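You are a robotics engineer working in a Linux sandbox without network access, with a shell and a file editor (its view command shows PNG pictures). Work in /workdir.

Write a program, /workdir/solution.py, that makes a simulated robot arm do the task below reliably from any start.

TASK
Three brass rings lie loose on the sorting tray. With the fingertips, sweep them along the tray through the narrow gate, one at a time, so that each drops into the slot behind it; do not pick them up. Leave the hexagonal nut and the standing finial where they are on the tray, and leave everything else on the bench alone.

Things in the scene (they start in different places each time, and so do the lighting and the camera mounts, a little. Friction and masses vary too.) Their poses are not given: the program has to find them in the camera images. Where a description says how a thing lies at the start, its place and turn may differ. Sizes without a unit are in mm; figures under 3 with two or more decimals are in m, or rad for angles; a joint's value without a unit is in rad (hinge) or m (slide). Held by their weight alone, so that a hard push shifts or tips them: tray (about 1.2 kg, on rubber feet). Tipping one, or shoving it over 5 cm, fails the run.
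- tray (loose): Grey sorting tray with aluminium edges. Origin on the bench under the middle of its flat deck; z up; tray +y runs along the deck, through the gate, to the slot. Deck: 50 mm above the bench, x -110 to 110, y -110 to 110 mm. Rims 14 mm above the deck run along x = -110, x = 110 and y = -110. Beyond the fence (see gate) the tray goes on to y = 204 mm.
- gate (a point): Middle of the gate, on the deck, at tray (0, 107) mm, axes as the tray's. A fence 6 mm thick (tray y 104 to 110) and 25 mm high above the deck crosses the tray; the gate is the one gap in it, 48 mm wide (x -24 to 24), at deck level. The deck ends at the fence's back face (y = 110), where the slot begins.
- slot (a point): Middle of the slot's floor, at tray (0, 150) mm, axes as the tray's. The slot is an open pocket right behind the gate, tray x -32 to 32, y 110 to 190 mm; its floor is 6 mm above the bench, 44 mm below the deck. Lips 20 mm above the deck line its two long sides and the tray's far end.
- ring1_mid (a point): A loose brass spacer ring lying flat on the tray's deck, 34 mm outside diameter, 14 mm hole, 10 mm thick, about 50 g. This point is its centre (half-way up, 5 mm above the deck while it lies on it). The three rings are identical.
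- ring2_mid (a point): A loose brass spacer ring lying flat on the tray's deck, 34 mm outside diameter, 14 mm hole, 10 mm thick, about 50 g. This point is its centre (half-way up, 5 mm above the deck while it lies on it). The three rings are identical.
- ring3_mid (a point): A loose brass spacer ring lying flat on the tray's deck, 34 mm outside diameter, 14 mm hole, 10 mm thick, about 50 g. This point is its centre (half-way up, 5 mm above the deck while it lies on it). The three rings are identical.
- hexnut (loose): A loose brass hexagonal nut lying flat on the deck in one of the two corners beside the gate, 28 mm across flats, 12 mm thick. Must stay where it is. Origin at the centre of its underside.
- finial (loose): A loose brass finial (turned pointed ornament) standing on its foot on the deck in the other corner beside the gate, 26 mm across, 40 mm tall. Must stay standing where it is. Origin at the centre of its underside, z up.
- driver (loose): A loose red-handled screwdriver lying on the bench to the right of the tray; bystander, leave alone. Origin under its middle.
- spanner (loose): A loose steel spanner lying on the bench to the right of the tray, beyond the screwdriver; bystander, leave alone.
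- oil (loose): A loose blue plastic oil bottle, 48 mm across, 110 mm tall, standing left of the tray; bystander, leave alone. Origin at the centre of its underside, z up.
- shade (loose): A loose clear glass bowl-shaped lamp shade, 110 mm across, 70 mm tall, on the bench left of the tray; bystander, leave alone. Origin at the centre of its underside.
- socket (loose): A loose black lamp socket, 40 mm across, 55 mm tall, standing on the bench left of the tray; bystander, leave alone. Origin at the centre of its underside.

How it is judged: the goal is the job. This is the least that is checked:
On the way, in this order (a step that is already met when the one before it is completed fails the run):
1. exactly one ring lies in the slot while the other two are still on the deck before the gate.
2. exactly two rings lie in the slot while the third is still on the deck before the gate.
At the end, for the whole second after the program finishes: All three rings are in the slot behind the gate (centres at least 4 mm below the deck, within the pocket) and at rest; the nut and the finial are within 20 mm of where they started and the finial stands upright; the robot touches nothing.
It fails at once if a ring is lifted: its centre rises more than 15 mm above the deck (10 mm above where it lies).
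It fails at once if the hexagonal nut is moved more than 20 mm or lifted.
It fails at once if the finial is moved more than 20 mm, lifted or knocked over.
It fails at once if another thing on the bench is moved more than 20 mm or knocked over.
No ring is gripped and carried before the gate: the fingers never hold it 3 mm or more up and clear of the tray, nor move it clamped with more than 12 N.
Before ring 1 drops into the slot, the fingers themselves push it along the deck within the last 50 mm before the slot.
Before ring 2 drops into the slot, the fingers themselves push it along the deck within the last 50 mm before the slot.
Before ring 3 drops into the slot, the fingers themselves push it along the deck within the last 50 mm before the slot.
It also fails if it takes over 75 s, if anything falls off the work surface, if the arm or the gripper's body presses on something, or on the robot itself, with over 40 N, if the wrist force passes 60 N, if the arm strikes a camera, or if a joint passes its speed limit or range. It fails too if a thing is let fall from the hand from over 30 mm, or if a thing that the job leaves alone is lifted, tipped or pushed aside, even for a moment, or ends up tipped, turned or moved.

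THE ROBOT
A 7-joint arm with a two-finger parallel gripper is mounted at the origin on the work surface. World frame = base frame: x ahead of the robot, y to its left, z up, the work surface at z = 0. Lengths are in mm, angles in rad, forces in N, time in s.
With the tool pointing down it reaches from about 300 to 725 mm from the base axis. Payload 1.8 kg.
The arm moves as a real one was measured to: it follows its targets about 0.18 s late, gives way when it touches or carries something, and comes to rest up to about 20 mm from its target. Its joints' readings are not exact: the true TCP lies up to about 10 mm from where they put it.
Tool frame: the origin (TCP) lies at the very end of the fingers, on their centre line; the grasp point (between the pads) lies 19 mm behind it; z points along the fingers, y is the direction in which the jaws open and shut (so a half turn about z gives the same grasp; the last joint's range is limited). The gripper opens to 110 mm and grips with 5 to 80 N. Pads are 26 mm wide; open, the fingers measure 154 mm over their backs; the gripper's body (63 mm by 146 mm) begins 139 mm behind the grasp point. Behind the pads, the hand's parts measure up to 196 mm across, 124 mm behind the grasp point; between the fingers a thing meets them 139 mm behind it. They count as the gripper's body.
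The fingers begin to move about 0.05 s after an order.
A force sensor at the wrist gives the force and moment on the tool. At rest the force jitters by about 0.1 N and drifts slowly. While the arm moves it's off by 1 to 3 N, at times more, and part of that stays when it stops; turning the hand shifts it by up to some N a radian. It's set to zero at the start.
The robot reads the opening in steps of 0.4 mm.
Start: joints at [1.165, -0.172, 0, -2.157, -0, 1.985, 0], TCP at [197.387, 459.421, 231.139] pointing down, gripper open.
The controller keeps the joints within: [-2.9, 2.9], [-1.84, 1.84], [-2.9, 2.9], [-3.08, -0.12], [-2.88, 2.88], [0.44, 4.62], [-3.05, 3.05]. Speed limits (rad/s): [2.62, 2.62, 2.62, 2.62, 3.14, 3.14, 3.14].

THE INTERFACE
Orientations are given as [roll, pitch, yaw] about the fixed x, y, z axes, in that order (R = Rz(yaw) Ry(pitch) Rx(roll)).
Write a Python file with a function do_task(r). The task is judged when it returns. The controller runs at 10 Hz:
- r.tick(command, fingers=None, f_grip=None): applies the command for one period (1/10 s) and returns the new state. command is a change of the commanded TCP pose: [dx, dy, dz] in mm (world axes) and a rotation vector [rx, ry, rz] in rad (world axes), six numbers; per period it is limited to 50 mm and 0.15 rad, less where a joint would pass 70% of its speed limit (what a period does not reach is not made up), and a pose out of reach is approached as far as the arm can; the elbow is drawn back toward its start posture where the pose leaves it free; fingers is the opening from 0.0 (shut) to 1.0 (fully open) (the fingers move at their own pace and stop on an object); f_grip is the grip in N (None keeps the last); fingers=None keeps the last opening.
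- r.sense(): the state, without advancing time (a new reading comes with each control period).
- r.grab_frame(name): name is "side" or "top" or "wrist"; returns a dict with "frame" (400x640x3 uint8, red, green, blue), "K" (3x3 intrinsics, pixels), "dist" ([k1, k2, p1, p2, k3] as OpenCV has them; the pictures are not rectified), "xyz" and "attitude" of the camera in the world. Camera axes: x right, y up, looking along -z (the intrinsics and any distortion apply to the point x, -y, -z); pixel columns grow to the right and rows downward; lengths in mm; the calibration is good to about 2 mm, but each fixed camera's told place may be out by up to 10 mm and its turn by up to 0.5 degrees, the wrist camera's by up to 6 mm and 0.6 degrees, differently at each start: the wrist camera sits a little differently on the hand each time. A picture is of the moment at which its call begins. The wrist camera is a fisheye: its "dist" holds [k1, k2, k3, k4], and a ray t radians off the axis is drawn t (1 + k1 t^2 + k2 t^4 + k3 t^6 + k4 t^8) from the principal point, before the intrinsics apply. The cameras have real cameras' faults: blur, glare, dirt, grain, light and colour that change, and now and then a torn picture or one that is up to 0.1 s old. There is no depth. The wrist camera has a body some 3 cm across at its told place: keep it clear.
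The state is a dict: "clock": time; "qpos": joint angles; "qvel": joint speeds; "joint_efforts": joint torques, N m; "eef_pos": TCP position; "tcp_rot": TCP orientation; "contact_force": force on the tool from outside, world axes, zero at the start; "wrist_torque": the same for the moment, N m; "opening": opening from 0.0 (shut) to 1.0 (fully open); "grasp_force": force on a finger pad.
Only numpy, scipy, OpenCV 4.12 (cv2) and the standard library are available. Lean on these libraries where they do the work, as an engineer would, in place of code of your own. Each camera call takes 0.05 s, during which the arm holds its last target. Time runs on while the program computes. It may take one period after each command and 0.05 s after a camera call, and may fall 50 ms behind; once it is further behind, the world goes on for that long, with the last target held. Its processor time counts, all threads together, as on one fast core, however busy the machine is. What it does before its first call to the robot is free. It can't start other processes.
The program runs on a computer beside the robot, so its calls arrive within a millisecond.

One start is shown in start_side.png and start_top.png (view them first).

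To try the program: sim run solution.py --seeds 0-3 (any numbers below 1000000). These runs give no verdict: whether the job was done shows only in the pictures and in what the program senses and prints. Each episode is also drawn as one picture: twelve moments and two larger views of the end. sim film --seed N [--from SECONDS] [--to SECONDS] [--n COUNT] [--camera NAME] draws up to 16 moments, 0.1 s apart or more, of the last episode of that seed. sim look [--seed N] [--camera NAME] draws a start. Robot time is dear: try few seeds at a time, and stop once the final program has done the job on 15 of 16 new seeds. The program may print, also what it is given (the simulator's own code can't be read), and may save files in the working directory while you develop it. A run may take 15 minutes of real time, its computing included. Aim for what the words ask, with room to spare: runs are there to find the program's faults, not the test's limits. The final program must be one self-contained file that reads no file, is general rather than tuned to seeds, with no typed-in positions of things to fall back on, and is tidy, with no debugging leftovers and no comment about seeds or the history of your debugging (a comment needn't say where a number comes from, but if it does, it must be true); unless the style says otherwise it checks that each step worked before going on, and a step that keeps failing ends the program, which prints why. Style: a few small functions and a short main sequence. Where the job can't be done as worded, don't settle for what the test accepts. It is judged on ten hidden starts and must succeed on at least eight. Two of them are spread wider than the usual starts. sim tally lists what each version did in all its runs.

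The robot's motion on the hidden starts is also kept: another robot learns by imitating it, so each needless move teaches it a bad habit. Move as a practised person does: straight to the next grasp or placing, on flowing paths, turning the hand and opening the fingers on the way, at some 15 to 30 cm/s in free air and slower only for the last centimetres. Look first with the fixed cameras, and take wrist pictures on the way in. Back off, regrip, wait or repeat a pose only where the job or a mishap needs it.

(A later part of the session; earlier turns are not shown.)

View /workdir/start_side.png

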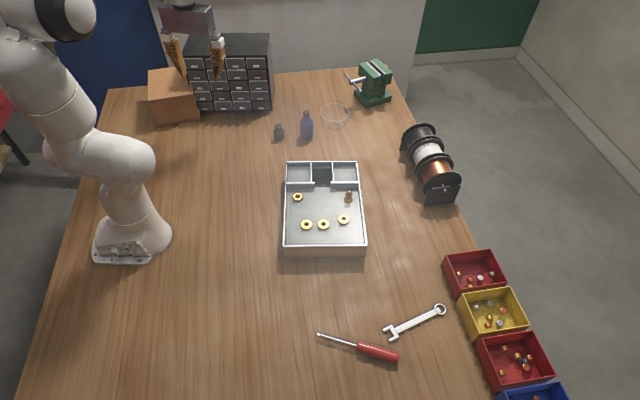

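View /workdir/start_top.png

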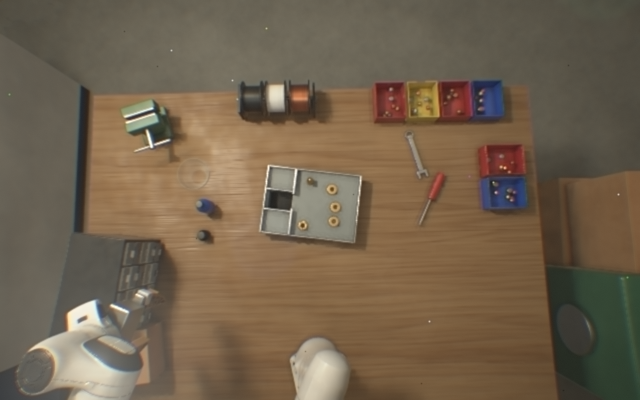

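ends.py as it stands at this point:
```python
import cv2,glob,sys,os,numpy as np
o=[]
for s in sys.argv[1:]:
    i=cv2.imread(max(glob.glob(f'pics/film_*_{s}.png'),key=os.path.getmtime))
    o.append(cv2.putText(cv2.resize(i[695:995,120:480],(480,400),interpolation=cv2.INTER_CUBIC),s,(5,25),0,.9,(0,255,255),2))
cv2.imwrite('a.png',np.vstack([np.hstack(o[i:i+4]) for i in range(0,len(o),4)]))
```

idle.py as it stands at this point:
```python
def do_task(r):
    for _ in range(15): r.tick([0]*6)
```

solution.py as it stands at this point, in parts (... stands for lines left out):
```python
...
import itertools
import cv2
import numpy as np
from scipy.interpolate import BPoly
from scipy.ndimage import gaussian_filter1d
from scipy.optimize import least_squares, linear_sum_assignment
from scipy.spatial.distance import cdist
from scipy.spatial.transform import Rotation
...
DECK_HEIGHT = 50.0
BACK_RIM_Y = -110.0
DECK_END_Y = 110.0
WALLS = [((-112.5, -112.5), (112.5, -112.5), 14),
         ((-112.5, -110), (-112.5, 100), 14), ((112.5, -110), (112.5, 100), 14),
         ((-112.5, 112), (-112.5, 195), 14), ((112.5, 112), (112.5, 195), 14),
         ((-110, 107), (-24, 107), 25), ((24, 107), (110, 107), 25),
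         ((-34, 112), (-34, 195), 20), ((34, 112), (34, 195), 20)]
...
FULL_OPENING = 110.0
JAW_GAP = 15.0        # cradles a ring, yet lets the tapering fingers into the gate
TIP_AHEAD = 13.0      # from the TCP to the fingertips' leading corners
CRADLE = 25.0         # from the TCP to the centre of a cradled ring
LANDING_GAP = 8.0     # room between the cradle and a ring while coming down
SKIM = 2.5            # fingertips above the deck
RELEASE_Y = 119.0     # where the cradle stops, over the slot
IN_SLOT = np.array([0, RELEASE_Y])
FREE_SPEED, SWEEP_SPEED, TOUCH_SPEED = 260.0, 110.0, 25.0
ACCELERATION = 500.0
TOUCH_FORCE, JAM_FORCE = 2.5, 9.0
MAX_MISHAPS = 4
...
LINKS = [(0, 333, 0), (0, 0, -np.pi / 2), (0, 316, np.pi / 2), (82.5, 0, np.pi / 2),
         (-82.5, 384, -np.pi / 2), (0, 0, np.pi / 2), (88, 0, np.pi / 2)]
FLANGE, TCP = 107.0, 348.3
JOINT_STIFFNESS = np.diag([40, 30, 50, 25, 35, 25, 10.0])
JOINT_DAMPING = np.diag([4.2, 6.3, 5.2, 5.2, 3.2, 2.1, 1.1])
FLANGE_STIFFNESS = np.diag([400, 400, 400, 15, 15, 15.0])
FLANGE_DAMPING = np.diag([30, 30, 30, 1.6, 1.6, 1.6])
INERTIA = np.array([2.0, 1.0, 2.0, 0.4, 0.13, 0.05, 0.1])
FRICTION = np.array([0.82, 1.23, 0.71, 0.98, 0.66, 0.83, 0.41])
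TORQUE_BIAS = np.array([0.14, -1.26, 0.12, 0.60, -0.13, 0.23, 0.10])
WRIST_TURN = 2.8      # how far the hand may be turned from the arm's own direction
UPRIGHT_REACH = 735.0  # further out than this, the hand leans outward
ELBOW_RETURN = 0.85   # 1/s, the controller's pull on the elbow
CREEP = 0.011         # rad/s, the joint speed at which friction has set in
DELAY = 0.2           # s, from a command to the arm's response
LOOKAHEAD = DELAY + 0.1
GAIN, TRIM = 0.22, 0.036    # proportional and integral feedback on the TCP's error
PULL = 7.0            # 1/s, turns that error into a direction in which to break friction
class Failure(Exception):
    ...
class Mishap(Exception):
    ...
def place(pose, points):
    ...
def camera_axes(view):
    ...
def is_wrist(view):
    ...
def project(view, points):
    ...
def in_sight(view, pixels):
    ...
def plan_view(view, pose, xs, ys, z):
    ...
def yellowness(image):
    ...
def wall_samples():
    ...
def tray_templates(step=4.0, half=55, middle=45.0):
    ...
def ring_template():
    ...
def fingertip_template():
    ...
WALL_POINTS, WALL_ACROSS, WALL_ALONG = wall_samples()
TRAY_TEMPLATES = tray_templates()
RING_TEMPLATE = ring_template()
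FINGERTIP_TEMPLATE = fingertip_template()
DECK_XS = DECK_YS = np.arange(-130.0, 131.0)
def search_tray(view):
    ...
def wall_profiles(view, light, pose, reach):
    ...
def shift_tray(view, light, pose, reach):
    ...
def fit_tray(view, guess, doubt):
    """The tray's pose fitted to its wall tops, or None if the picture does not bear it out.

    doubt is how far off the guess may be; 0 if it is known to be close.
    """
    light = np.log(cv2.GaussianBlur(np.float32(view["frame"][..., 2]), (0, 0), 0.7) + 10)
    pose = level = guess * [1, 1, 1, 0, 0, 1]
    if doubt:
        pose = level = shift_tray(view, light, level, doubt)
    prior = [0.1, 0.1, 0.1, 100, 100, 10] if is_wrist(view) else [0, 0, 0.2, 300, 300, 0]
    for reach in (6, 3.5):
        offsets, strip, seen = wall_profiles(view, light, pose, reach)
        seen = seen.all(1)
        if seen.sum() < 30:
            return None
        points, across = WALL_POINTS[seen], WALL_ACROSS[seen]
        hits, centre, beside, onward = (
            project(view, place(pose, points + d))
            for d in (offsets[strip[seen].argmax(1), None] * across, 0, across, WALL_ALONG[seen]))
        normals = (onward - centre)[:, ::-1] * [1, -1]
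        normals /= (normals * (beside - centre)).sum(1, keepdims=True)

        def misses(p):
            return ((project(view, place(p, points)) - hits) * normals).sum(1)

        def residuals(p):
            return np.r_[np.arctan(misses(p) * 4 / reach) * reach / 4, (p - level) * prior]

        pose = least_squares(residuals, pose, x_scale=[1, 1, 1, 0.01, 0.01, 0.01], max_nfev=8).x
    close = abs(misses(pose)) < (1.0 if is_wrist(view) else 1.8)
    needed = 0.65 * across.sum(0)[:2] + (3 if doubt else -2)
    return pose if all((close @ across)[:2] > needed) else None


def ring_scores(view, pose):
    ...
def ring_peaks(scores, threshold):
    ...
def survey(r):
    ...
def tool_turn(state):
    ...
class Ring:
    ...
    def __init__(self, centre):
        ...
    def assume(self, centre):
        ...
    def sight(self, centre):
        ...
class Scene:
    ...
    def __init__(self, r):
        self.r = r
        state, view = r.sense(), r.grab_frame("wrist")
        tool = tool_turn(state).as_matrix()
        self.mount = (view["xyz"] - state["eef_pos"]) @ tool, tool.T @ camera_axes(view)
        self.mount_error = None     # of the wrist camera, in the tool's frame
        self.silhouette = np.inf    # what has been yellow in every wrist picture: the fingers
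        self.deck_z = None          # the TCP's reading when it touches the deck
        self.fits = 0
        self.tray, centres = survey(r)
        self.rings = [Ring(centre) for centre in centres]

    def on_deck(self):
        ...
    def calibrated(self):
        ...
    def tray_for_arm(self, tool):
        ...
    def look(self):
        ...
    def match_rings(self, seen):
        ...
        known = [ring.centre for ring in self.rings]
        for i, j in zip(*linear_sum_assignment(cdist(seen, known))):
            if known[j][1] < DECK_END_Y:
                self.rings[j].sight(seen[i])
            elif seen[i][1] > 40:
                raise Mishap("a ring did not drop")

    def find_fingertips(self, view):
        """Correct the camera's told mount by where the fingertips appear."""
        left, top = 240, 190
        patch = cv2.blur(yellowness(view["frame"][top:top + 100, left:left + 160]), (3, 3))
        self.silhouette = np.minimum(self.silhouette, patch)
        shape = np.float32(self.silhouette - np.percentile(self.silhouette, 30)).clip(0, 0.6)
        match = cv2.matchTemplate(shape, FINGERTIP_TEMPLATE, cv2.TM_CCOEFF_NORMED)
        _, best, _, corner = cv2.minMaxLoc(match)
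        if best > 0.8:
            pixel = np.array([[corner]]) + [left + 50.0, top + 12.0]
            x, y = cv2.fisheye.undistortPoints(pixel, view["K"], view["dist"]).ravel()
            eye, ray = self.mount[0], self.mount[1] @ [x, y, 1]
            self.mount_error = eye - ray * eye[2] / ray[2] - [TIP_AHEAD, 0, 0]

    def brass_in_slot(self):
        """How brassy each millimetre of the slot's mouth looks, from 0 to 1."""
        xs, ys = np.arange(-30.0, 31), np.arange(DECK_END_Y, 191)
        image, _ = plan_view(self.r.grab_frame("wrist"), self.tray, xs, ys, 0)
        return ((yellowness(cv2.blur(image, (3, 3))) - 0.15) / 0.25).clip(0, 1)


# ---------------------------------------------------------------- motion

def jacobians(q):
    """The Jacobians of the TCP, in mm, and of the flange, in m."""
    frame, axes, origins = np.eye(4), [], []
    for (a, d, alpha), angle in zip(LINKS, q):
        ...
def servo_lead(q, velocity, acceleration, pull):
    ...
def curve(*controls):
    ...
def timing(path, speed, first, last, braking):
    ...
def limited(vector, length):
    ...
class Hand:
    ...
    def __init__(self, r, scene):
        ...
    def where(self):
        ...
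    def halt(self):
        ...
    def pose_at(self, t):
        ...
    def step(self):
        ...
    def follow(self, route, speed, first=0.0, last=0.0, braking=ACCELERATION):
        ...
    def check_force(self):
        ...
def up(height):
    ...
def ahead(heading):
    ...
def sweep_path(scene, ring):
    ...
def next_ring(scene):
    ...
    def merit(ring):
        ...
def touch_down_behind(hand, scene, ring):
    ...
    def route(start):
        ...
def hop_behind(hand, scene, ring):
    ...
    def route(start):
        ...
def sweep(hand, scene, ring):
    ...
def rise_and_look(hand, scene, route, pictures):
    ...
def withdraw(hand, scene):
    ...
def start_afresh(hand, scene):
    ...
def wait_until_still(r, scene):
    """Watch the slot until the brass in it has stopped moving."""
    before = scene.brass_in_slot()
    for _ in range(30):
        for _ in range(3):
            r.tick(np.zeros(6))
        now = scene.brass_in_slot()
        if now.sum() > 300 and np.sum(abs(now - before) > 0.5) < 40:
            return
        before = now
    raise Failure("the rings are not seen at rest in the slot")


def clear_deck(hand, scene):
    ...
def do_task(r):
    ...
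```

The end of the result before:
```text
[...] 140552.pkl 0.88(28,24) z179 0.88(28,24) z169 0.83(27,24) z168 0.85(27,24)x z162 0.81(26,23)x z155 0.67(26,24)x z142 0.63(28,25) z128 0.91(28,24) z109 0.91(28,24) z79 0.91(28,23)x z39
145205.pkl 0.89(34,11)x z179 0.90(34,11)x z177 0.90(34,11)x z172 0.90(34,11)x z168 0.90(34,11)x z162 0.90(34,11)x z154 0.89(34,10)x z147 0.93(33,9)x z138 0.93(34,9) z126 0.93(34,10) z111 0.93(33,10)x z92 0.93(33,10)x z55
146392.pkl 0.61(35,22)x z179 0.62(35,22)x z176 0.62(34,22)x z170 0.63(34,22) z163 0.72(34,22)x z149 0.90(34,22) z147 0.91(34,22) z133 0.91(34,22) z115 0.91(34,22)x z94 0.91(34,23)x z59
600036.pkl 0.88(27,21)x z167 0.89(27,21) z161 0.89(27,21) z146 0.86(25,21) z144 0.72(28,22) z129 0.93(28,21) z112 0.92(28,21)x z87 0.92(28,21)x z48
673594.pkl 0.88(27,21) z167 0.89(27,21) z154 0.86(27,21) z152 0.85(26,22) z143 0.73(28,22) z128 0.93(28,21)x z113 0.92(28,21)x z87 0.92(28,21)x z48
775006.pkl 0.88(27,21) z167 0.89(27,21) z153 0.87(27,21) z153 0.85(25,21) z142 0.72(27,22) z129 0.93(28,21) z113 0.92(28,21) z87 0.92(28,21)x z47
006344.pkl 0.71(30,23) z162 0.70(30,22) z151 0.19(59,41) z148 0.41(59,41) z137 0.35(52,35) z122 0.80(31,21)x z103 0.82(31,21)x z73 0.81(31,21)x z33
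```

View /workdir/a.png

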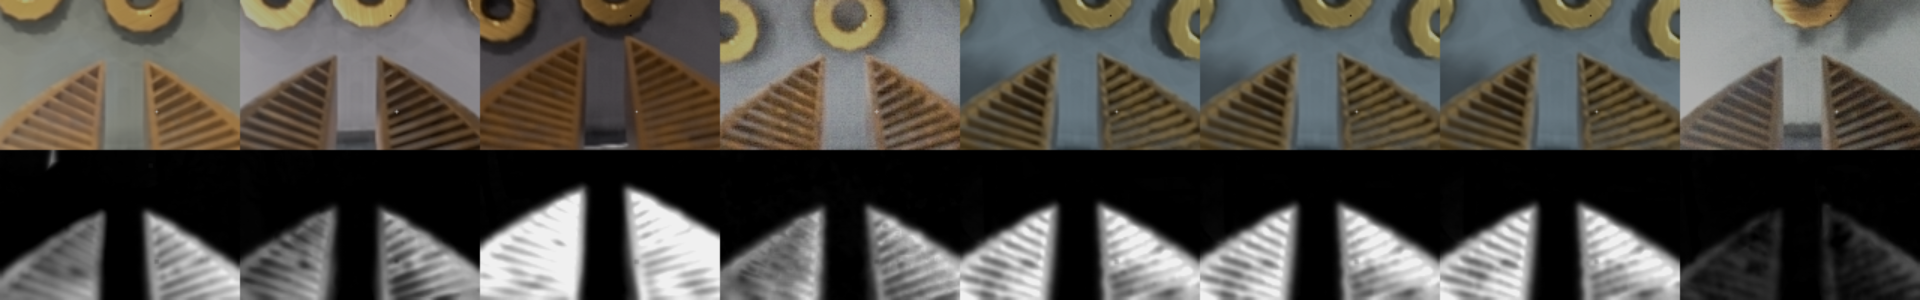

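```bash
cd /workdir; cat > tips2.py <<'E'
from solution import *
import pickle,glob
o=[]
for k,fn in enumerate(sorted(glob.glob('data/r_*'))):
    L=pickle.load(open(fn,'rb'));r=[];acc=0;best=0
    v,u=np.mgrid[-12:25,-50:51];ow=abs(u)-.9*(20 if k<5 else 15);T=np.float32((ow+.5).clip(0,1)*(1.6*v+2-ow).clip(0,1))
    for e in L['ev']:
        if e['k']=='f' and e['n']=='wrist' and e['tray'] is not None:
            if e['tag'] not in('touch','in'):break
            im=cv2.blur(e['f']['frame'][190:290,240:400],(3,3))
            c=np.dstack([np.log(im.sum(2)+60.),2*yellowness(im)]);d=np.linalg.norm(c-np.median(c[:45],axis=(0,1)),axis=2)
            sh=np.float32(d.clip(.1,.45));m=cv2.matchTemplate(sh,T,cv2.TM_CCOEFF_NORMED);_,b,_,p=cv2.minMaxLoc(m);r.append('%.2f(%d,%d)'%(b,*p));acc=acc+m.clip(0)**8
            if b>best:best=b;last=im;ls=sh
    print(fn[-10:],*r,'=>',cv2.minMaxLoc(acc)[3]);o.append(np.vstack([last[...,::-1],cv2.cvtColor(np.uint8(ls*500),cv2.COLOR_GRAY2BGR)]))
cv2.imwrite('a.png',np.hstack(o))
E
python3 tips2.py
```

View /workdir/a.png

```text
233642.pkl 0.66(6,25) 0.94(34,26) 0.92(34,27) 0.89(35,27) 0.58(33,29) 0.79(34,26) 0.48(33,29) => (34, 26)
473094.pkl 0.95(29,20) 0.94(29,20) 0.80(28,21) 0.52(18,27) 0.38(4,35) 0.70(31,19) 0.53(30,22) 0.95(30,19) => (29, 20)
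473375.pkl 0.58(39,31) 0.55(40,31) 0.46(19,9) 0.33(26,63) 0.57(32,26) 0.64(32,30) 0.96(32,26) => (32, 26)
474972.pkl 0.96(23,24) 0.96(23,24) 0.94(24,24) 0.66(23,26) 0.37(30,27) 0.47(22,24) 0.82(23,25) 0.66(23,0) 0.94(23,23) => (23, 24)
475897.pkl 0.94(31,14) 0.95(31,14) 0.95(31,14) 0.92(30,15) 0.53(30,16) 0.43(31,17) 0.72(31,14) 0.68(30,18) 0.79(31,14) => (31, 15)
137200.pkl 0.53(39,31) 0.53(39,31) 0.53(37,30) 0.17(32,30) 0.59(33,26) 0.65(32,29) 0.91(32,26) => (32, 26)
140552.pkl 0.93(27,24) 0.94(27,23) 0.93(27,23) 0.95(27,22) 0.89(26,23) 0.56(27,24) 0.47(29,25) 0.83(28,23) 0.46(27,34) 0.96(27,22) => (27, 23)
145205.pkl 0.93(34,10) 0.93(34,10) 0.93(34,10) 0.93(34,10) 0.93(34,10) 0.93(34,10) 0.64(31,11) 0.74(33,9) 0.57(33,6) 0.67(34,9) 0.73(34,6) 0.65(34,10) => (34, 10)
146392.pkl 0.95(33,22) 0.96(33,22) 0.96(34,22) 0.95(33,23) 0.61(32,23) 0.58(33,24) 0.84(33,22) 0.92(34,22) 0.76(34,22) 0.74(33,24) => (33, 22)
600036.pkl 0.94(27,21) 0.94(27,21) 0.68(26,22) 0.42(3,35) 0.31(28,24) 0.96(28,20) 0.44(10,0) 0.95(28,20) => (27, 20)
673594.pkl 0.93(27,21) 0.93(27,21) 0.59(25,23) 0.42(6,34) 0.24(29,25) 0.96(28,20) 0.45(10,0) 0.95(28,20) => (27, 20)
775006.pkl 0.94(27,21) 0.94(27,21) 0.62(26,23) 0.43(3,35) 0.21(29,25) 0.96(28,20) 0.45(10,0) 0.95(28,20) => (27, 20)
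006344.pkl 0.97(31,23) 0.97(31,23) 0.92(31,24) 0.54(29,26) 0.43(33,26) 0.54(31,24) 0.68(31,26) 0.90(31,24) => (31, 23)
```

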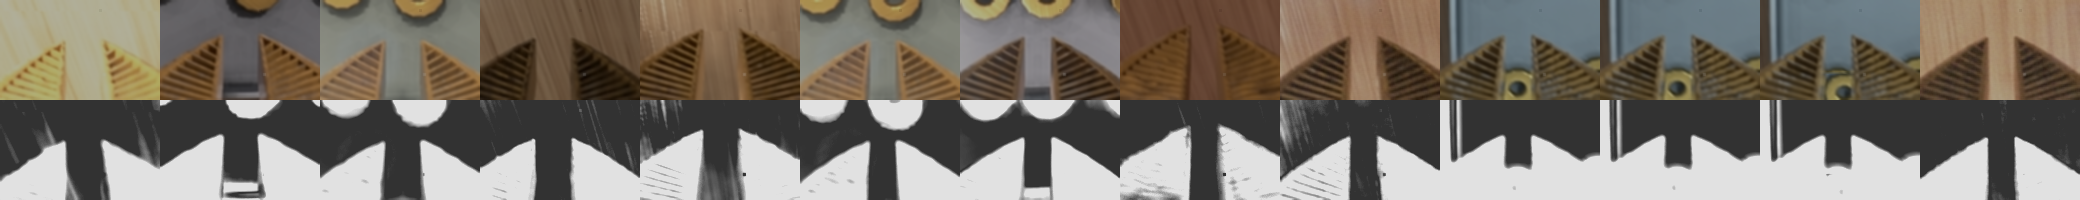

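```bash
cd /workdir; python3 - <<'E'
s=open('solution.py').read()
a=s.index("    def find_fingertips");b=s.index("    def brass_in_slot")
s=s[:a]+'''    def find_fingertips(self, view):
        """Correct the camera's told mount by the clearest sight of the fingertips so far.

        They show as what is yellow in every picture, or as what differs from the background.
        """
        left, top = 240, 190
        patch = cv2.blur(view["frame"][top:top + 100, left:left + 160], (3, 3))
        self.always_yellow = np.minimum(self.always_yellow, yellowness(patch))
        yellow = self.always_yellow - np.percentile(self.always_yellow, 30)
        colour = np.dstack([np.log(patch.sum(2) + 60.0), 2 * yellowness(patch)])
        contrast = np.linalg.norm(colour - np.median(colour[:45], axis=(0, 1)), axis=2)
        for shape in (yellow.clip(0, 0.6), contrast.clip(0.1, 0.45)):
            match = cv2.matchTemplate(np.float32(shape), FINGERTIP_TEMPLATE, cv2.TM_CCOEFF_NORMED)
            _, score, _, corner = cv2.minMaxLoc(match)
            if score > self.fingertip_score:
                self.fingertip_score = score
                pixel = np.array([[corner]]) + [left + 50.0, top + 12.0]
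                x, y = cv2.fisheye.undistortPoints(pixel, view["K"], view["dist"]).ravel()
                eye, ray = self.mount[0], self.mount[1] @ [x, y, 1]
                self.mount_error = eye - ray * eye[2] / ray[2] - [TIP_AHEAD, 0, 0]

'''+s[b:]
a="        self.silhouette = np.inf    # what has been yellow in every wrist picture: the fingers\n"
assert a in s
s=s.replace(a,"        self.fingertip_score = 0.78  # the match that a sight of the fingertips has to beat\n        self.always_yellow = np.inf\n")
open('solution.py','w').write(s)
E
cat > chk.py <<'E'
from solution import *
import solution as S,pickle,glob
for fn in sorted(glob.glob('data/r_*'))[5:]:
    L=pickle.load(open(fn,'rb'));F=[e for e in L['ev'] if e['k']=='f'];it=iter(F)
    class R:
        def sense(s): return s.e['s'] if hasattr(s,'e') else L['s0']
        def grab_frame(s,n): return next(it)['f']
    r=R();sc=Scene(r);o=[]
    for e in F[3:]:
        if e['tag']!='touch':break
        r.e=e;sc.look();o.append((int(e['where'][2]),sc.calibrated()))
    print(fn[-10:],sc.mount_error.round(1),L['me'].round(1),round(sc.fingertip_score,2),'ready at z',[z for z,c in o if c][0])
E
python3 chk.py; sim run solution.py --seeds 200-207 | grep -v drawn; sim tally | tail -1; python3 ends.py $(seq 200 207)
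```

View /workdir/a.png

```text
137200.pkl [-1.8  1.4  0. ] [-1.8  2.   0. ] 0.91 ready at z 102
140552.pkl [ 0.6 -1.4  0. ] [-0.  -0.8  0. ] 0.96 ready at z 169
145205.pkl [7.5 2.5 0. ] [7.5 1.9 0. ] 0.93 ready at z 111
146392.pkl [0.6 2.  0. ] [-0.   2.5  0. ] 0.96 ready at z 149
600036.pkl [ 1.7 -0.8  0. ] [ 1.2 -0.8  0. ] 0.96 ready at z 146
673594.pkl [ 1.7 -0.8  0. ] [ 0.6 -0.8  0. ] 0.96 ready at z 154
775006.pkl [ 1.7 -0.8  0. ] [ 0.6 -0.8  0. ] 0.96 ready at z 153
006344.pkl [-0.   0.9  0. ] [1.2 0.9 0. ] 0.97 ready at z 151
seed 200: ran (24.42 s, 0.07 s of it while the program computed)
  peaks (forces smoothed over 0.04 s; joint_speed as a share of its limit): {'wrist_N': 9.76, 'joint_speed': 0.39}
  printed:
    Stopped: the rings are not seen at rest in the slot.
seed 201: ran (14.4 s, 0.1 s of it while the program computed)
  peaks (forces smoothed over 0.04 s; joint_speed as a share of its limit): {'wrist_N': 9.04, 'joint_speed': 0.38}
  printed:
    The three rings are in the slot.
seed 202: ran (14.47 s, 0.07 s of it while the program computed)
  peaks (forces smoothed over 0.04 s; joint_speed as a share of its limit): {'wrist_N': 9.22, 'joint_speed': 0.36}
  printed:
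    The three rings are in the slot.
seed 203: ran (13.92 s, 0.07 s of it while the program computed)
  peaks (forces smoothed over 0.04 s; joint_speed as a share of its limit): {'wrist_N': 10.75, 'joint_speed': 0.44}
  printed:
    The three rings are in the slot.
seed 204: ran (14.82 s, 0.07 s of it while the program computed)
  peaks (forces smoothed over 0.04 s; joint_speed as a share of its limit): {'wrist_N': 11.77, 'joint_speed': 0.35}
  printed:
    The three rings are in the slot.
seed 205: ran (14.91 s, 0.06 s of it while the program computed)
  peaks (forces smoothed over 0.04 s; joint_speed as a share of its limit): {'wrist_N': 9.02, 'joint_speed': 0.36}
  printed:
    The three rings are in the slot.
seed 206: ran (14.81 s, 0.06 s of it while the program computed)
  peaks (forces smoothed over 0.04 s; joint_speed as a share of its limit): {'wrist_N': 9.07, 'joint_speed': 0.38}
  printed:
    The three rings are in the slot.
seed 207: ran (14.8 s, 0.15 s of it while the program computed)
  peaks (forces smoothed over 0.04 s; joint_speed as a share of its limit): {'wrist_N': 8.97, 'joint_speed': 0.35}
  printed:
    The three rings are in the slot.
8 run
version 12, solution.py as it stands: 8 runs, on seeds 200-207; peak wrist force 12 N, highest fall 15 mm, largest shift of a thing to be left alone 0 mm
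```

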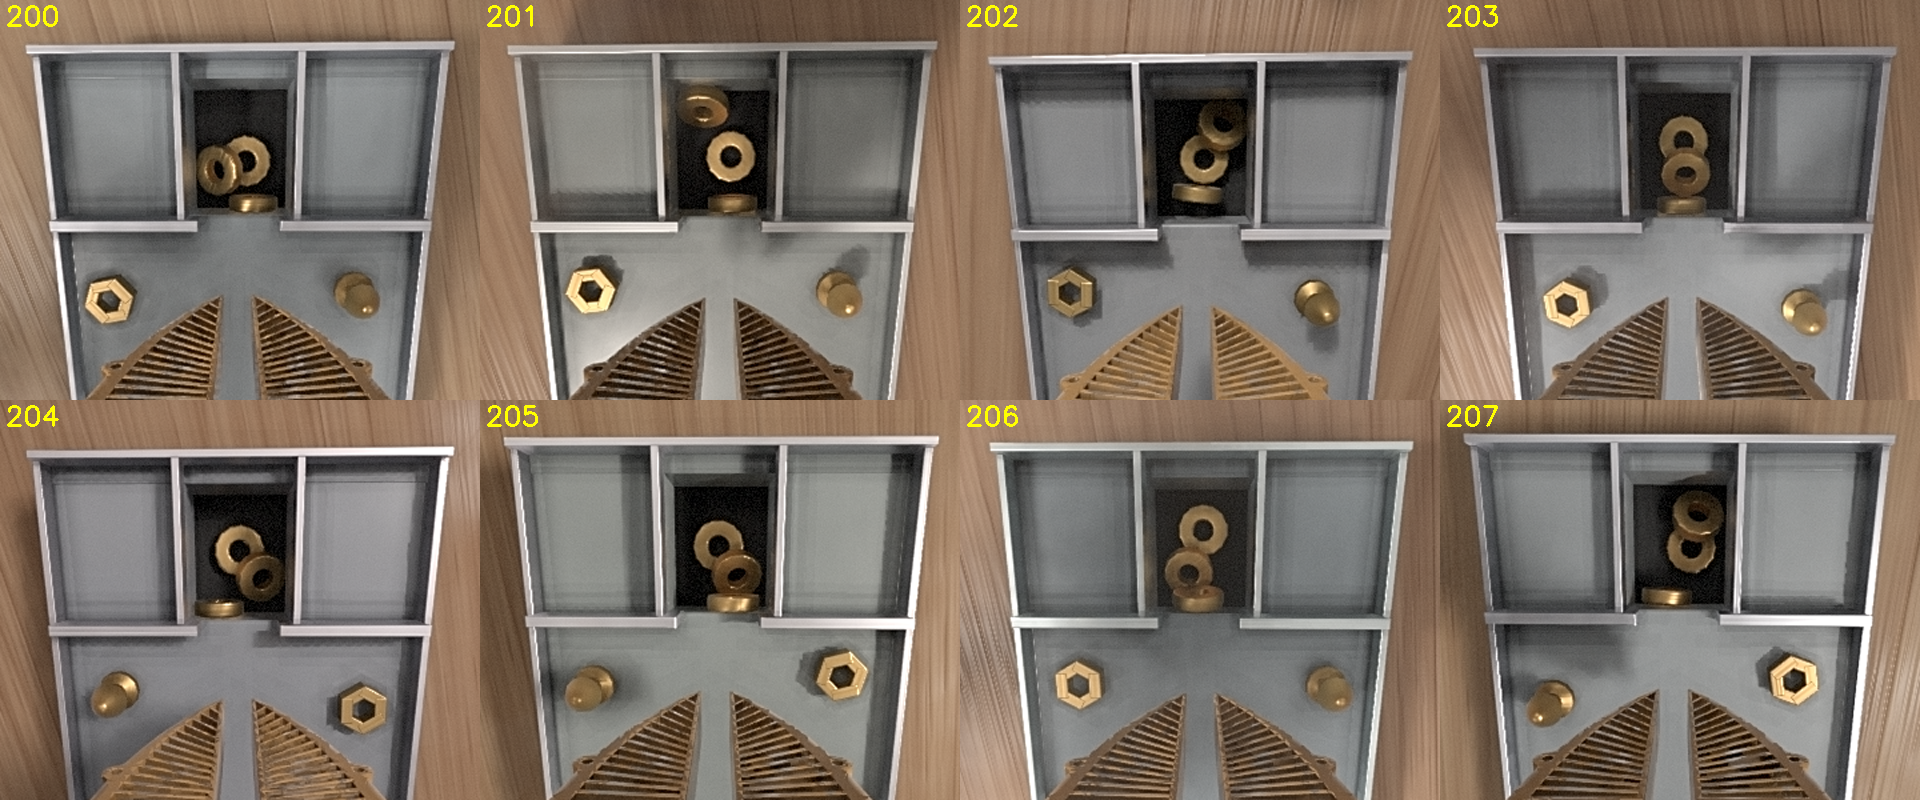

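```bash
cd /workdir; rm -f pics/part*; sim film --seed 200 --from 13.2 --to 24.2 --n 4 --camera wrist; cat solution.py wrap.py > dev.py; sed -i 's/for _ in range(30):/for _ in range(4):/' dev.py; sim run dev.py --seeds 200 | grep -v drawn; cat > still.py <<'E'
from solution import *
import pickle,glob
o=[]
for fn in sorted(glob.glob('data/r_*'))[1:]:
    L=pickle.load(open(fn,'rb'));w=[e for e in L['ev'] if e['k']=='f' and e['tag']=='wait_']
    if not w: continue
    I=[plan_view(e['f'],e['tray'],np.arange(-30.,31),np.arange(110.,191),0)[0] for e in w];Y=[yellowness(cv2.blur(i,(3,3))) for i in I]
    B=[((y-.15)/.25).clip(0,1) for y in Y]
    print(fn[-10:],np.percentile(Y[0],[20,50,80,90]).round(2),[int(b.sum()) for b in B],[int((abs(a-b)>.5).sum()) for a,b in zip(B,B[1:])]);o.append(np.vstack([I[0][::-1,:,::-1],I[1][::-1,:,::-1]]))
i=cv2.imread(glob.glob('pics/part*')[0]);T=np.hstack([i[y:y+450,x:x+600][80:242,230:370] for y in (0,450) for x in (0,600)])
cv2.imwrite('a.png',cv2.resize(np.hstack(o+[T]),None,fx=1.5,fy=1.5))
E
python3 still.py
```

View /workdir/a.png

```text
picture: /workdir/pics/part_0_200.png
seed 200: ran (15.53 s, 0.08 s of it while the program computed)
  peaks (forces smoothed over 0.04 s; joint_speed as a share of its limit): {'wrist_N': 9.77, 'joint_speed': 0.39}
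  printed:
    Stopped: the rings are not seen at rest in the slot.
    mount [ 4.1 -1.3  0. ] deck-vis 2.3996744981606497 tray [595.6  -2.9  51.4   0.   -0.5 -15.6]
    data/r_1799219281431.pkl
1 run
473094.pkl [0.   0.02 0.47 0.57] [1310, 1316] [15]
473375.pkl [-0.02  0.07  0.47  0.56] [1517, 1504] [4]
474972.pkl [-0.03  0.07  0.44  0.52] [1540, 1531] [3]
475897.pkl [0.   0.05 0.51 0.63] [1348, 1352] [1]
137200.pkl [-0.02  0.06  0.47  0.56] [1426, 1425] [19]
140552.pkl [-0.01  0.    0.51  0.57] [1561, 1545] [0]
145205.pkl [0.   0.04 0.53 0.62] [1428, 1436] [1]
146392.pkl [-0.04  0.01  0.33  0.42] [1131, 1046] [12]
673594.pkl [-0.11 -0.04  0.37  0.45] [1300, 1336] [0]
775006.pkl [-0.08  0.01  0.33  0.41] [1211, 1382] [5]
006344.pkl [-0.01  0.02  0.3   0.41] [1060, 1080] [12]
281431.pkl [-0.01  0.01  0.32  0.43] [1101, 35, 47, 50, 49] [1136, 0, 0, 0]
```

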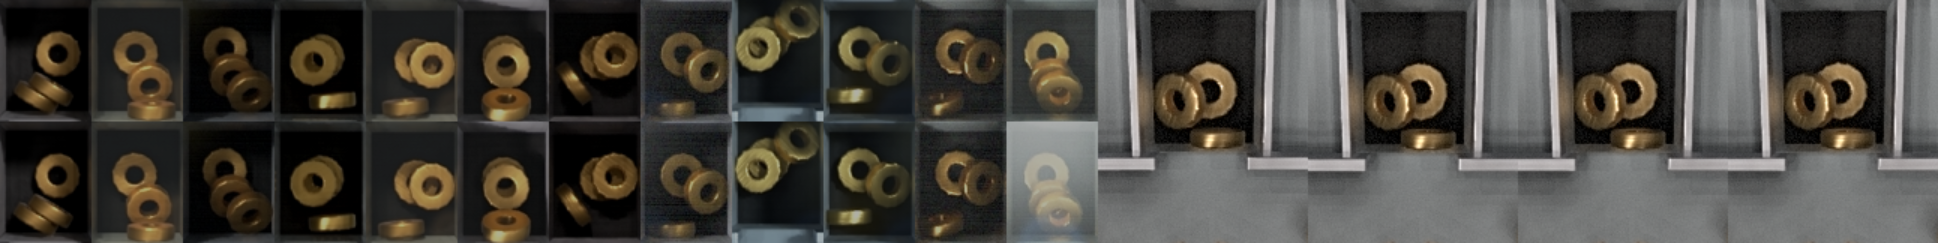

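```bash
cd /workdir; python3 - <<'E'
s=open('solution.py').read()
def rep(a,b,n=1):
    global s
    assert s.count(a)==n,(a,s.count(a))
    s=s.replace(a,b)
rep('''        return ((yellowness(cv2.blur(image, (3, 3))) - 0.15) / 0.25).clip(0, 1)
''','''        yellow = yellowness(cv2.blur(image, (3, 3)))
        floor, brass = np.percentile(yellow, [25, 92])
        return ((yellow - floor) / max(brass - floor, 0.08)).clip(0, 1)
''')
rep("for _ in range(30):","for _ in range(15):")
open('solution.py','w').write(s)
E
sed -i 's/B=\[((y-.15)\/.25).clip(0,1) for y in Y\]/B=[((y-np.percentile(y,25))\/max(np.percentile(y,92)-np.percentile(y,25),.08)).clip(0,1) for y in Y]/; s/\[int((abs(a-b)>.5).sum()) for a,b in zip(B,B\[1:\])\]/[int((abs(a-b)>.5).sum()) for a,b in zip(B,B[1:])],"2mm shift:",int((abs(B[-1]-np.roll(B[-1],2,1))>.5).sum())/' still.py; python3 still.py;  sim run solution.py --seeds 300-307 | grep -v drawn | grep -v printed; sim tally | tail -1; python3 ends.py $(seq 300 307)
```

View /workdir/a.png

```text
473094.pkl [0.   0.02 0.47 0.57] [1327, 1345] [0] 2mm shift: 78
473375.pkl [-0.02  0.07  0.47  0.56] [1623, 1596] [0] 2mm shift: 28
474972.pkl [-0.03  0.07  0.44  0.52] [1676, 1665] [0] 2mm shift: 35
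475897.pkl [0.   0.05 0.51 0.63] [1379, 1365] [0] 2mm shift: 43
137200.pkl [-0.02  0.06  0.47  0.56] [1541, 1555] [0] 2mm shift: 24
140552.pkl [-0.01  0.    0.51  0.57] [1514, 1500] [0] 2mm shift: 43
145205.pkl [0.   0.04 0.53 0.62] [1390, 1443] [0] 2mm shift: 69
146392.pkl [-0.04  0.01  0.33  0.42] [1434, 1386] [0] 2mm shift: 25
673594.pkl [-0.11 -0.04  0.37  0.45] [1613, 1636] [0] 2mm shift: 7
775006.pkl [-0.08  0.01  0.33  0.41] [1730, 1795] [0] 2mm shift: 49
006344.pkl [-0.01  0.02  0.3   0.41] [1393, 1437] [0] 2mm shift: 44
281431.pkl [-0.01  0.01  0.32  0.43] [1319, 1102, 1102, 1083, 1056] [11, 0, 0, 0] 2mm shift: 9
seed 300: ran (14.75 s, 0.1 s of it while the program computed)
  peaks (forces smoothed over 0.04 s; joint_speed as a share of its limit): {'wrist_N': 12.29, 'joint_speed': 0.46}
    The three rings are in the slot.
seed 301: ran (14.15 s, 0.05 s of it while the program computed)
  peaks (forces smoothed over 0.04 s; joint_speed as a share of its limit): {'wrist_N': 9.59, 'joint_speed': 0.4}
    The three rings are in the slot.
seed 302: ran (14.52 s, 0.17 s of it while the program computed)
  peaks (forces smoothed over 0.04 s; joint_speed as a share of its limit): {'wrist_N': 10.49, 'joint_speed': 0.38}
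    The three rings are in the slot.
seed 303: ran (14.97 s, 0.07 s of it while the program computed)
  peaks (forces smoothed over 0.04 s; joint_speed as a share of its limit): {'wrist_N': 9.28, 'joint_speed': 0.4}
    The three rings are in the slot.
seed 304: ran (14.8 s)
  peaks (forces smoothed over 0.04 s; joint_speed as a share of its limit): {'wrist_N': 8.63, 'joint_speed': 0.31}
    The three rings are in the slot.
seed 305: ran (14.52 s, 0.07 s of it while the program computed)
  peaks (forces smoothed over 0.04 s; joint_speed as a share of its limit): {'wrist_N': 9.45, 'joint_speed': 0.31}
    The three rings are in the slot.
seed 306: ran (16.74 s, 0.09 s of it while the program computed)
  peaks (forces smoothed over 0.04 s; joint_speed as a share of its limit): {'wrist_N': 10.38, 'joint_speed': 0.35}
    Mishap: the wrist camera has not found the tray and the fingertips.
    The three rings are in the slot.
seed 307: ran (17.37 s, 0.12 s of it while the program computed)
  peaks (forces smoothed over 0.04 s; joint_speed as a share of its limit): {'wrist_N': 9.18, 'joint_speed': 0.35}
    Mishap: the wrist camera has not found the tray and the fingertips.
    The three rings are in the slot.
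8 run
version 14, solution.py as it stands: 8 runs, on seeds 300-307; peak wrist force 12 N, highest fall 16 mm, largest shift of a thing to be left alone 0 mm
```

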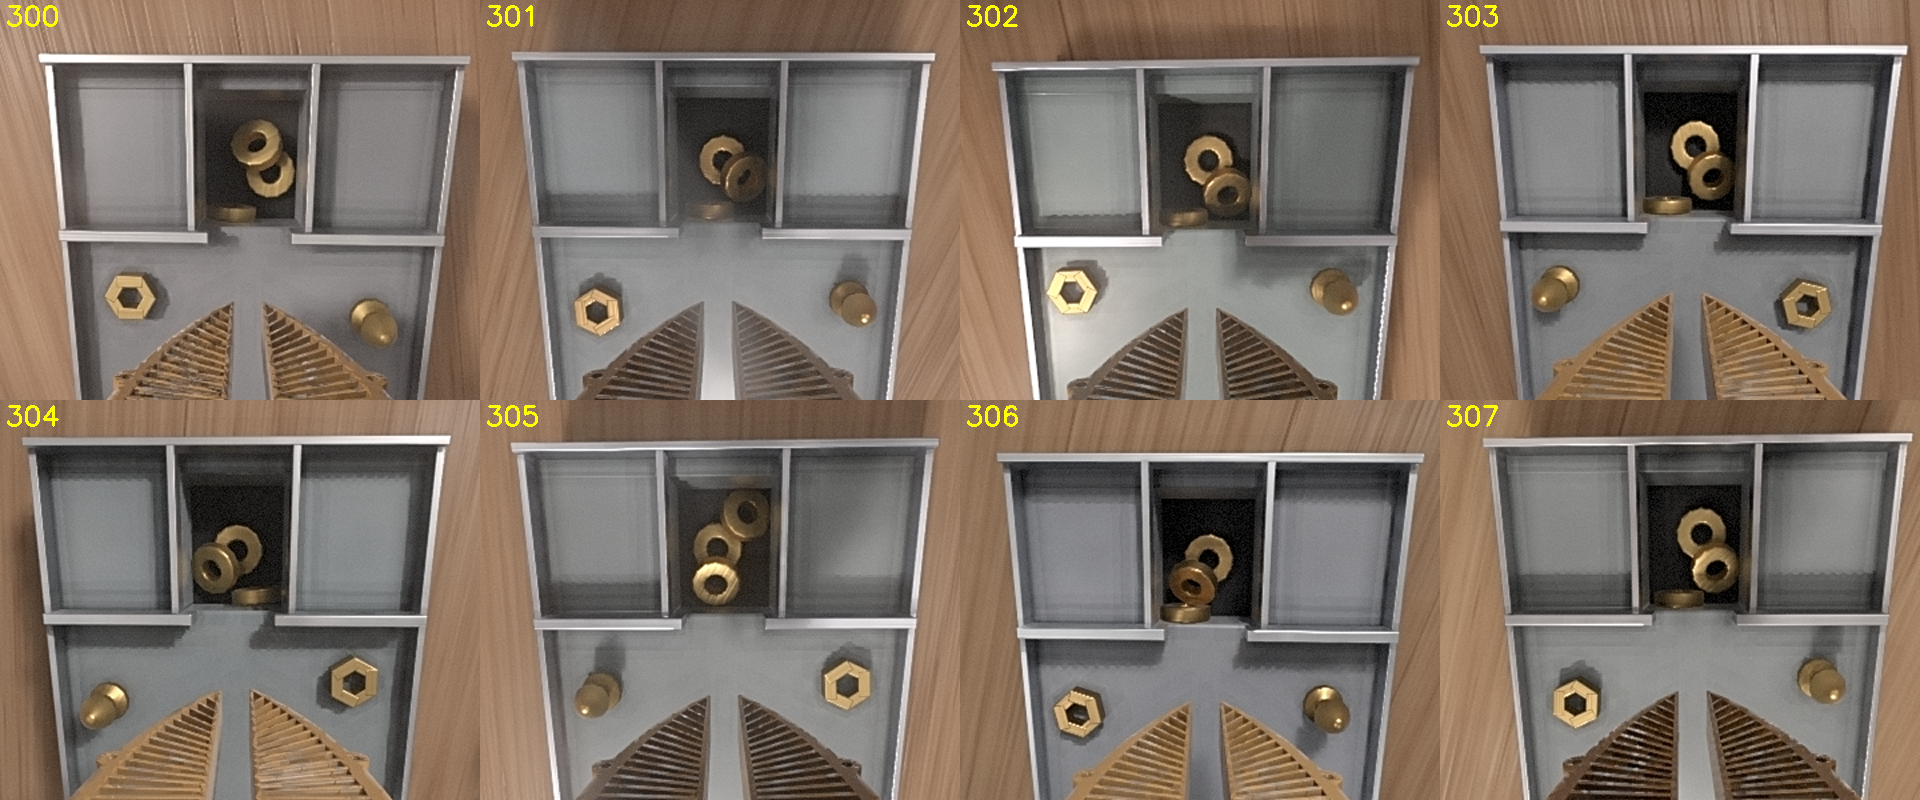

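```bash
cd /workdir; cat > cut.py <<'E'

def start_afresh(h,s): raise Failure('cut')
def sweep(h,s,r): raise Failure('cut')
E
cat solution.py cut.py wrap.py > dev.py; sim run dev.py --seeds 306,307 | grep -v drawn; cat > appr.py <<'E'
import solution as S,pickle,glob,sys,inspect,numpy as np,cv2
src=inspect.getsource(S.fit_tray).replace("    return pose if all","    print('     d',doubt,'in',(close @ across)[:2],'of',across.sum(0)[:2],(pose*[1,1,1,57,57,57]).round(1))\n    return pose if all");exec(src,S.__dict__)
rows=[]
for fn in sorted(glob.glob('data/r_*'))[-2:]:
    L=pickle.load(open(fn,'rb'));F=[e for e in L['ev'] if e['k']=='f'];it=iter(F)
    class R:
        def sense(s): return s.e['s'] if hasattr(s,'e') else L['s0']
        def grab_frame(s,n): return next(it)['f']
    r=R();sc=S.Scene(r);im=[]
    for e in F[3:]:
        r.e=e;sc.look();print(e['where'].round(),sc.fits,round(sc.fingertip_score,2));im.append(cv2.resize(e['f']['frame'],(384,240)))
    im=im[-10:]+[im[0]*0]*(10-len(im));rows+=[np.hstack(im[:5]),np.hstack(im[5:])]
cv2.imwrite('a.png',np.vstack(rows)[...,::-1])
E
python3 appr.py
```

View /workdir/a.png

```text
seed 306: ran (5.23 s, 0.08 s of it while the program computed)
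  peaks (forces smoothed over 0.04 s; joint_speed as a share of its limit): {'wrist_N': 10.87, 'joint_speed': 0.34}
  printed:
    Stopped: cut.
    mount [0.6 3.1 0. ] deck-vis 2.4649235170926787 tray [479.2 -22.2  51.3  -0.5  -0.1  14.7]
    data/r_1799219524845.pkl
seed 307: ran (5.3 s)
  peaks (forces smoothed over 0.04 s; joint_speed as a share of its limit): {'wrist_N': 10.14, 'joint_speed': 0.34}
  printed:
    Stopped: cut.
    mount [6.4 6.9 0. ] deck-vis 3.685784194010594 tray [596.4  26.2  50.8  -0.6  -0.1  17.5]
    data/r_1799219526797.pkl
2 run
     d 6 in [86. 47.] of [92. 48.] [469.1 -12.2  44.1  -0.   -0.   16.4]
     d 6 in [84. 38.] of [92. 48.] [ 4.582e+02 -1.860e+01  4.580e+01  0.000e+00  1.000e-01  1.650e+01]
     d 30 in [43.  8.] of [44. 10.] [469.1 -17.7  58.5   0.   -0.5  14.5]
[-83. 321. 167.  -0.] 0 0.78
     d 30 in [34.  5.] of [44. 10.] [ 4.776e+02 -2.510e+01  5.710e+01  1.000e-01 -2.000e-01  1.590e+01]
[-74. 263. 160.  -0.] 0 0.78
     d 30 in [47. 10.] of [47. 10.] [ 4.737e+02 -2.010e+01  5.710e+01 -0.000e+00 -3.000e-01  1.450e+01]
[-63. 200. 151.  -0.] 1 0.78
     d 30 in [60.  4.] of [60. 10.] [ 4.761e+02 -2.140e+01  5.410e+01 -3.000e-01 -9.000e-01  1.440e+01]
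[-61. 144. 135.  -0.] 1 0.87
     d 30 in [67. 19.] of [71. 20.] [ 4.785e+02 -2.090e+01  5.130e+01  4.000e-01 -3.000e-01  1.490e+01]
[-36.  80. 126.  -0.] 2 0.87
     d 0 in [71. 12.] of [71. 22.] [479.6 -23.1  51.6  -0.6  -0.7  14.8]
     d 30 in [71. 13.] of [71. 22.] [479.6 -23.1  51.8  -0.7  -0.6  14.9]
[-28.  16. 105.  -0.] 2 0.87
     d 0 in [51. 15.] of [51. 16.] [ 4.799e+02 -2.330e+01  5.090e+01 -5.000e-01 -1.000e-01  1.480e+01]
[-20. -33.  73.  -0.] 3 0.87
     d 0 in [47.  6.] of [47.  6.] [479.7 -22.2  50.8  -0.7  -0.   14.7]
[-16. -61.  40.  -0.] 4 0.89
     d 6 in [80. 39.] of [92. 48.] [585.1  36.6  48.3   0.   -0.   18.3]
     d 6 in [91. 48.] of [92. 48.] [ 5.84e+02  3.07e+01  4.25e+01 -1.00e-01 -3.00e-01  1.83e+01]
     d 30 in [43. 14.] of [44. 24.] [ 5.942e+02  2.640e+01  5.540e+01  1.000e-01 -8.000e-01  1.700e+01]
[-160.  326.  167.   -0.] 0 0.86
     d 30 in [54. 15.] of [56. 22.] [ 6.034e+02  2.140e+01  5.290e+01  5.000e-01 -9.000e-01  1.790e+01]
[-134.  272.  161.   -0.] 0 0.86
     d 30 in [56. 14.] of [58. 20.] [ 5.964e+02  2.570e+01  5.440e+01  1.000e-01 -7.000e-01  1.710e+01]
[-118.  211.  154.   -0.] 0 0.86
     d 30 in [63. 17.] of [63. 19.] [ 5.963e+02  2.560e+01  5.520e+01 -1.000e-01 -4.000e-01  1.700e+01]
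[-97. 152. 146.  -0.] 1 0.86
     d 30 in [52. 22.] of [67. 22.] [598.7  24.9  56.4  -1.3  -0.7  17.6]
[-81. 102. 128.  -0.] 2 0.86
     d 0 in [74. 15.] of [74. 24.] [ 5.979e+02  2.480e+01  5.160e+01 -2.000e-01 -5.000e-01  1.740e+01]
[-52.  36. 117.  -0.] 3 0.89
     d 0 in [52. 20.] of [53. 26.] [ 5.976e+02  2.460e+01  5.070e+01 -2.000e-01 -2.000e-01  1.770e+01]
[-28. -23.  95.  -0.] 4 0.89
     d 0 in [44.  8.] of [47.  9.] [596.8  25.4  50.5  -0.7   0.   17.5]
[-13. -67.  57.  -0.] 5 0.89
     d 0 in [41. 10.] of [41. 11.] [ 5.96e+02  2.69e+01  5.07e+01 -7.00e-01 -1.00e-01  1.75e+01]
[-10. -84.  21.  -0.] 6 0.89
```

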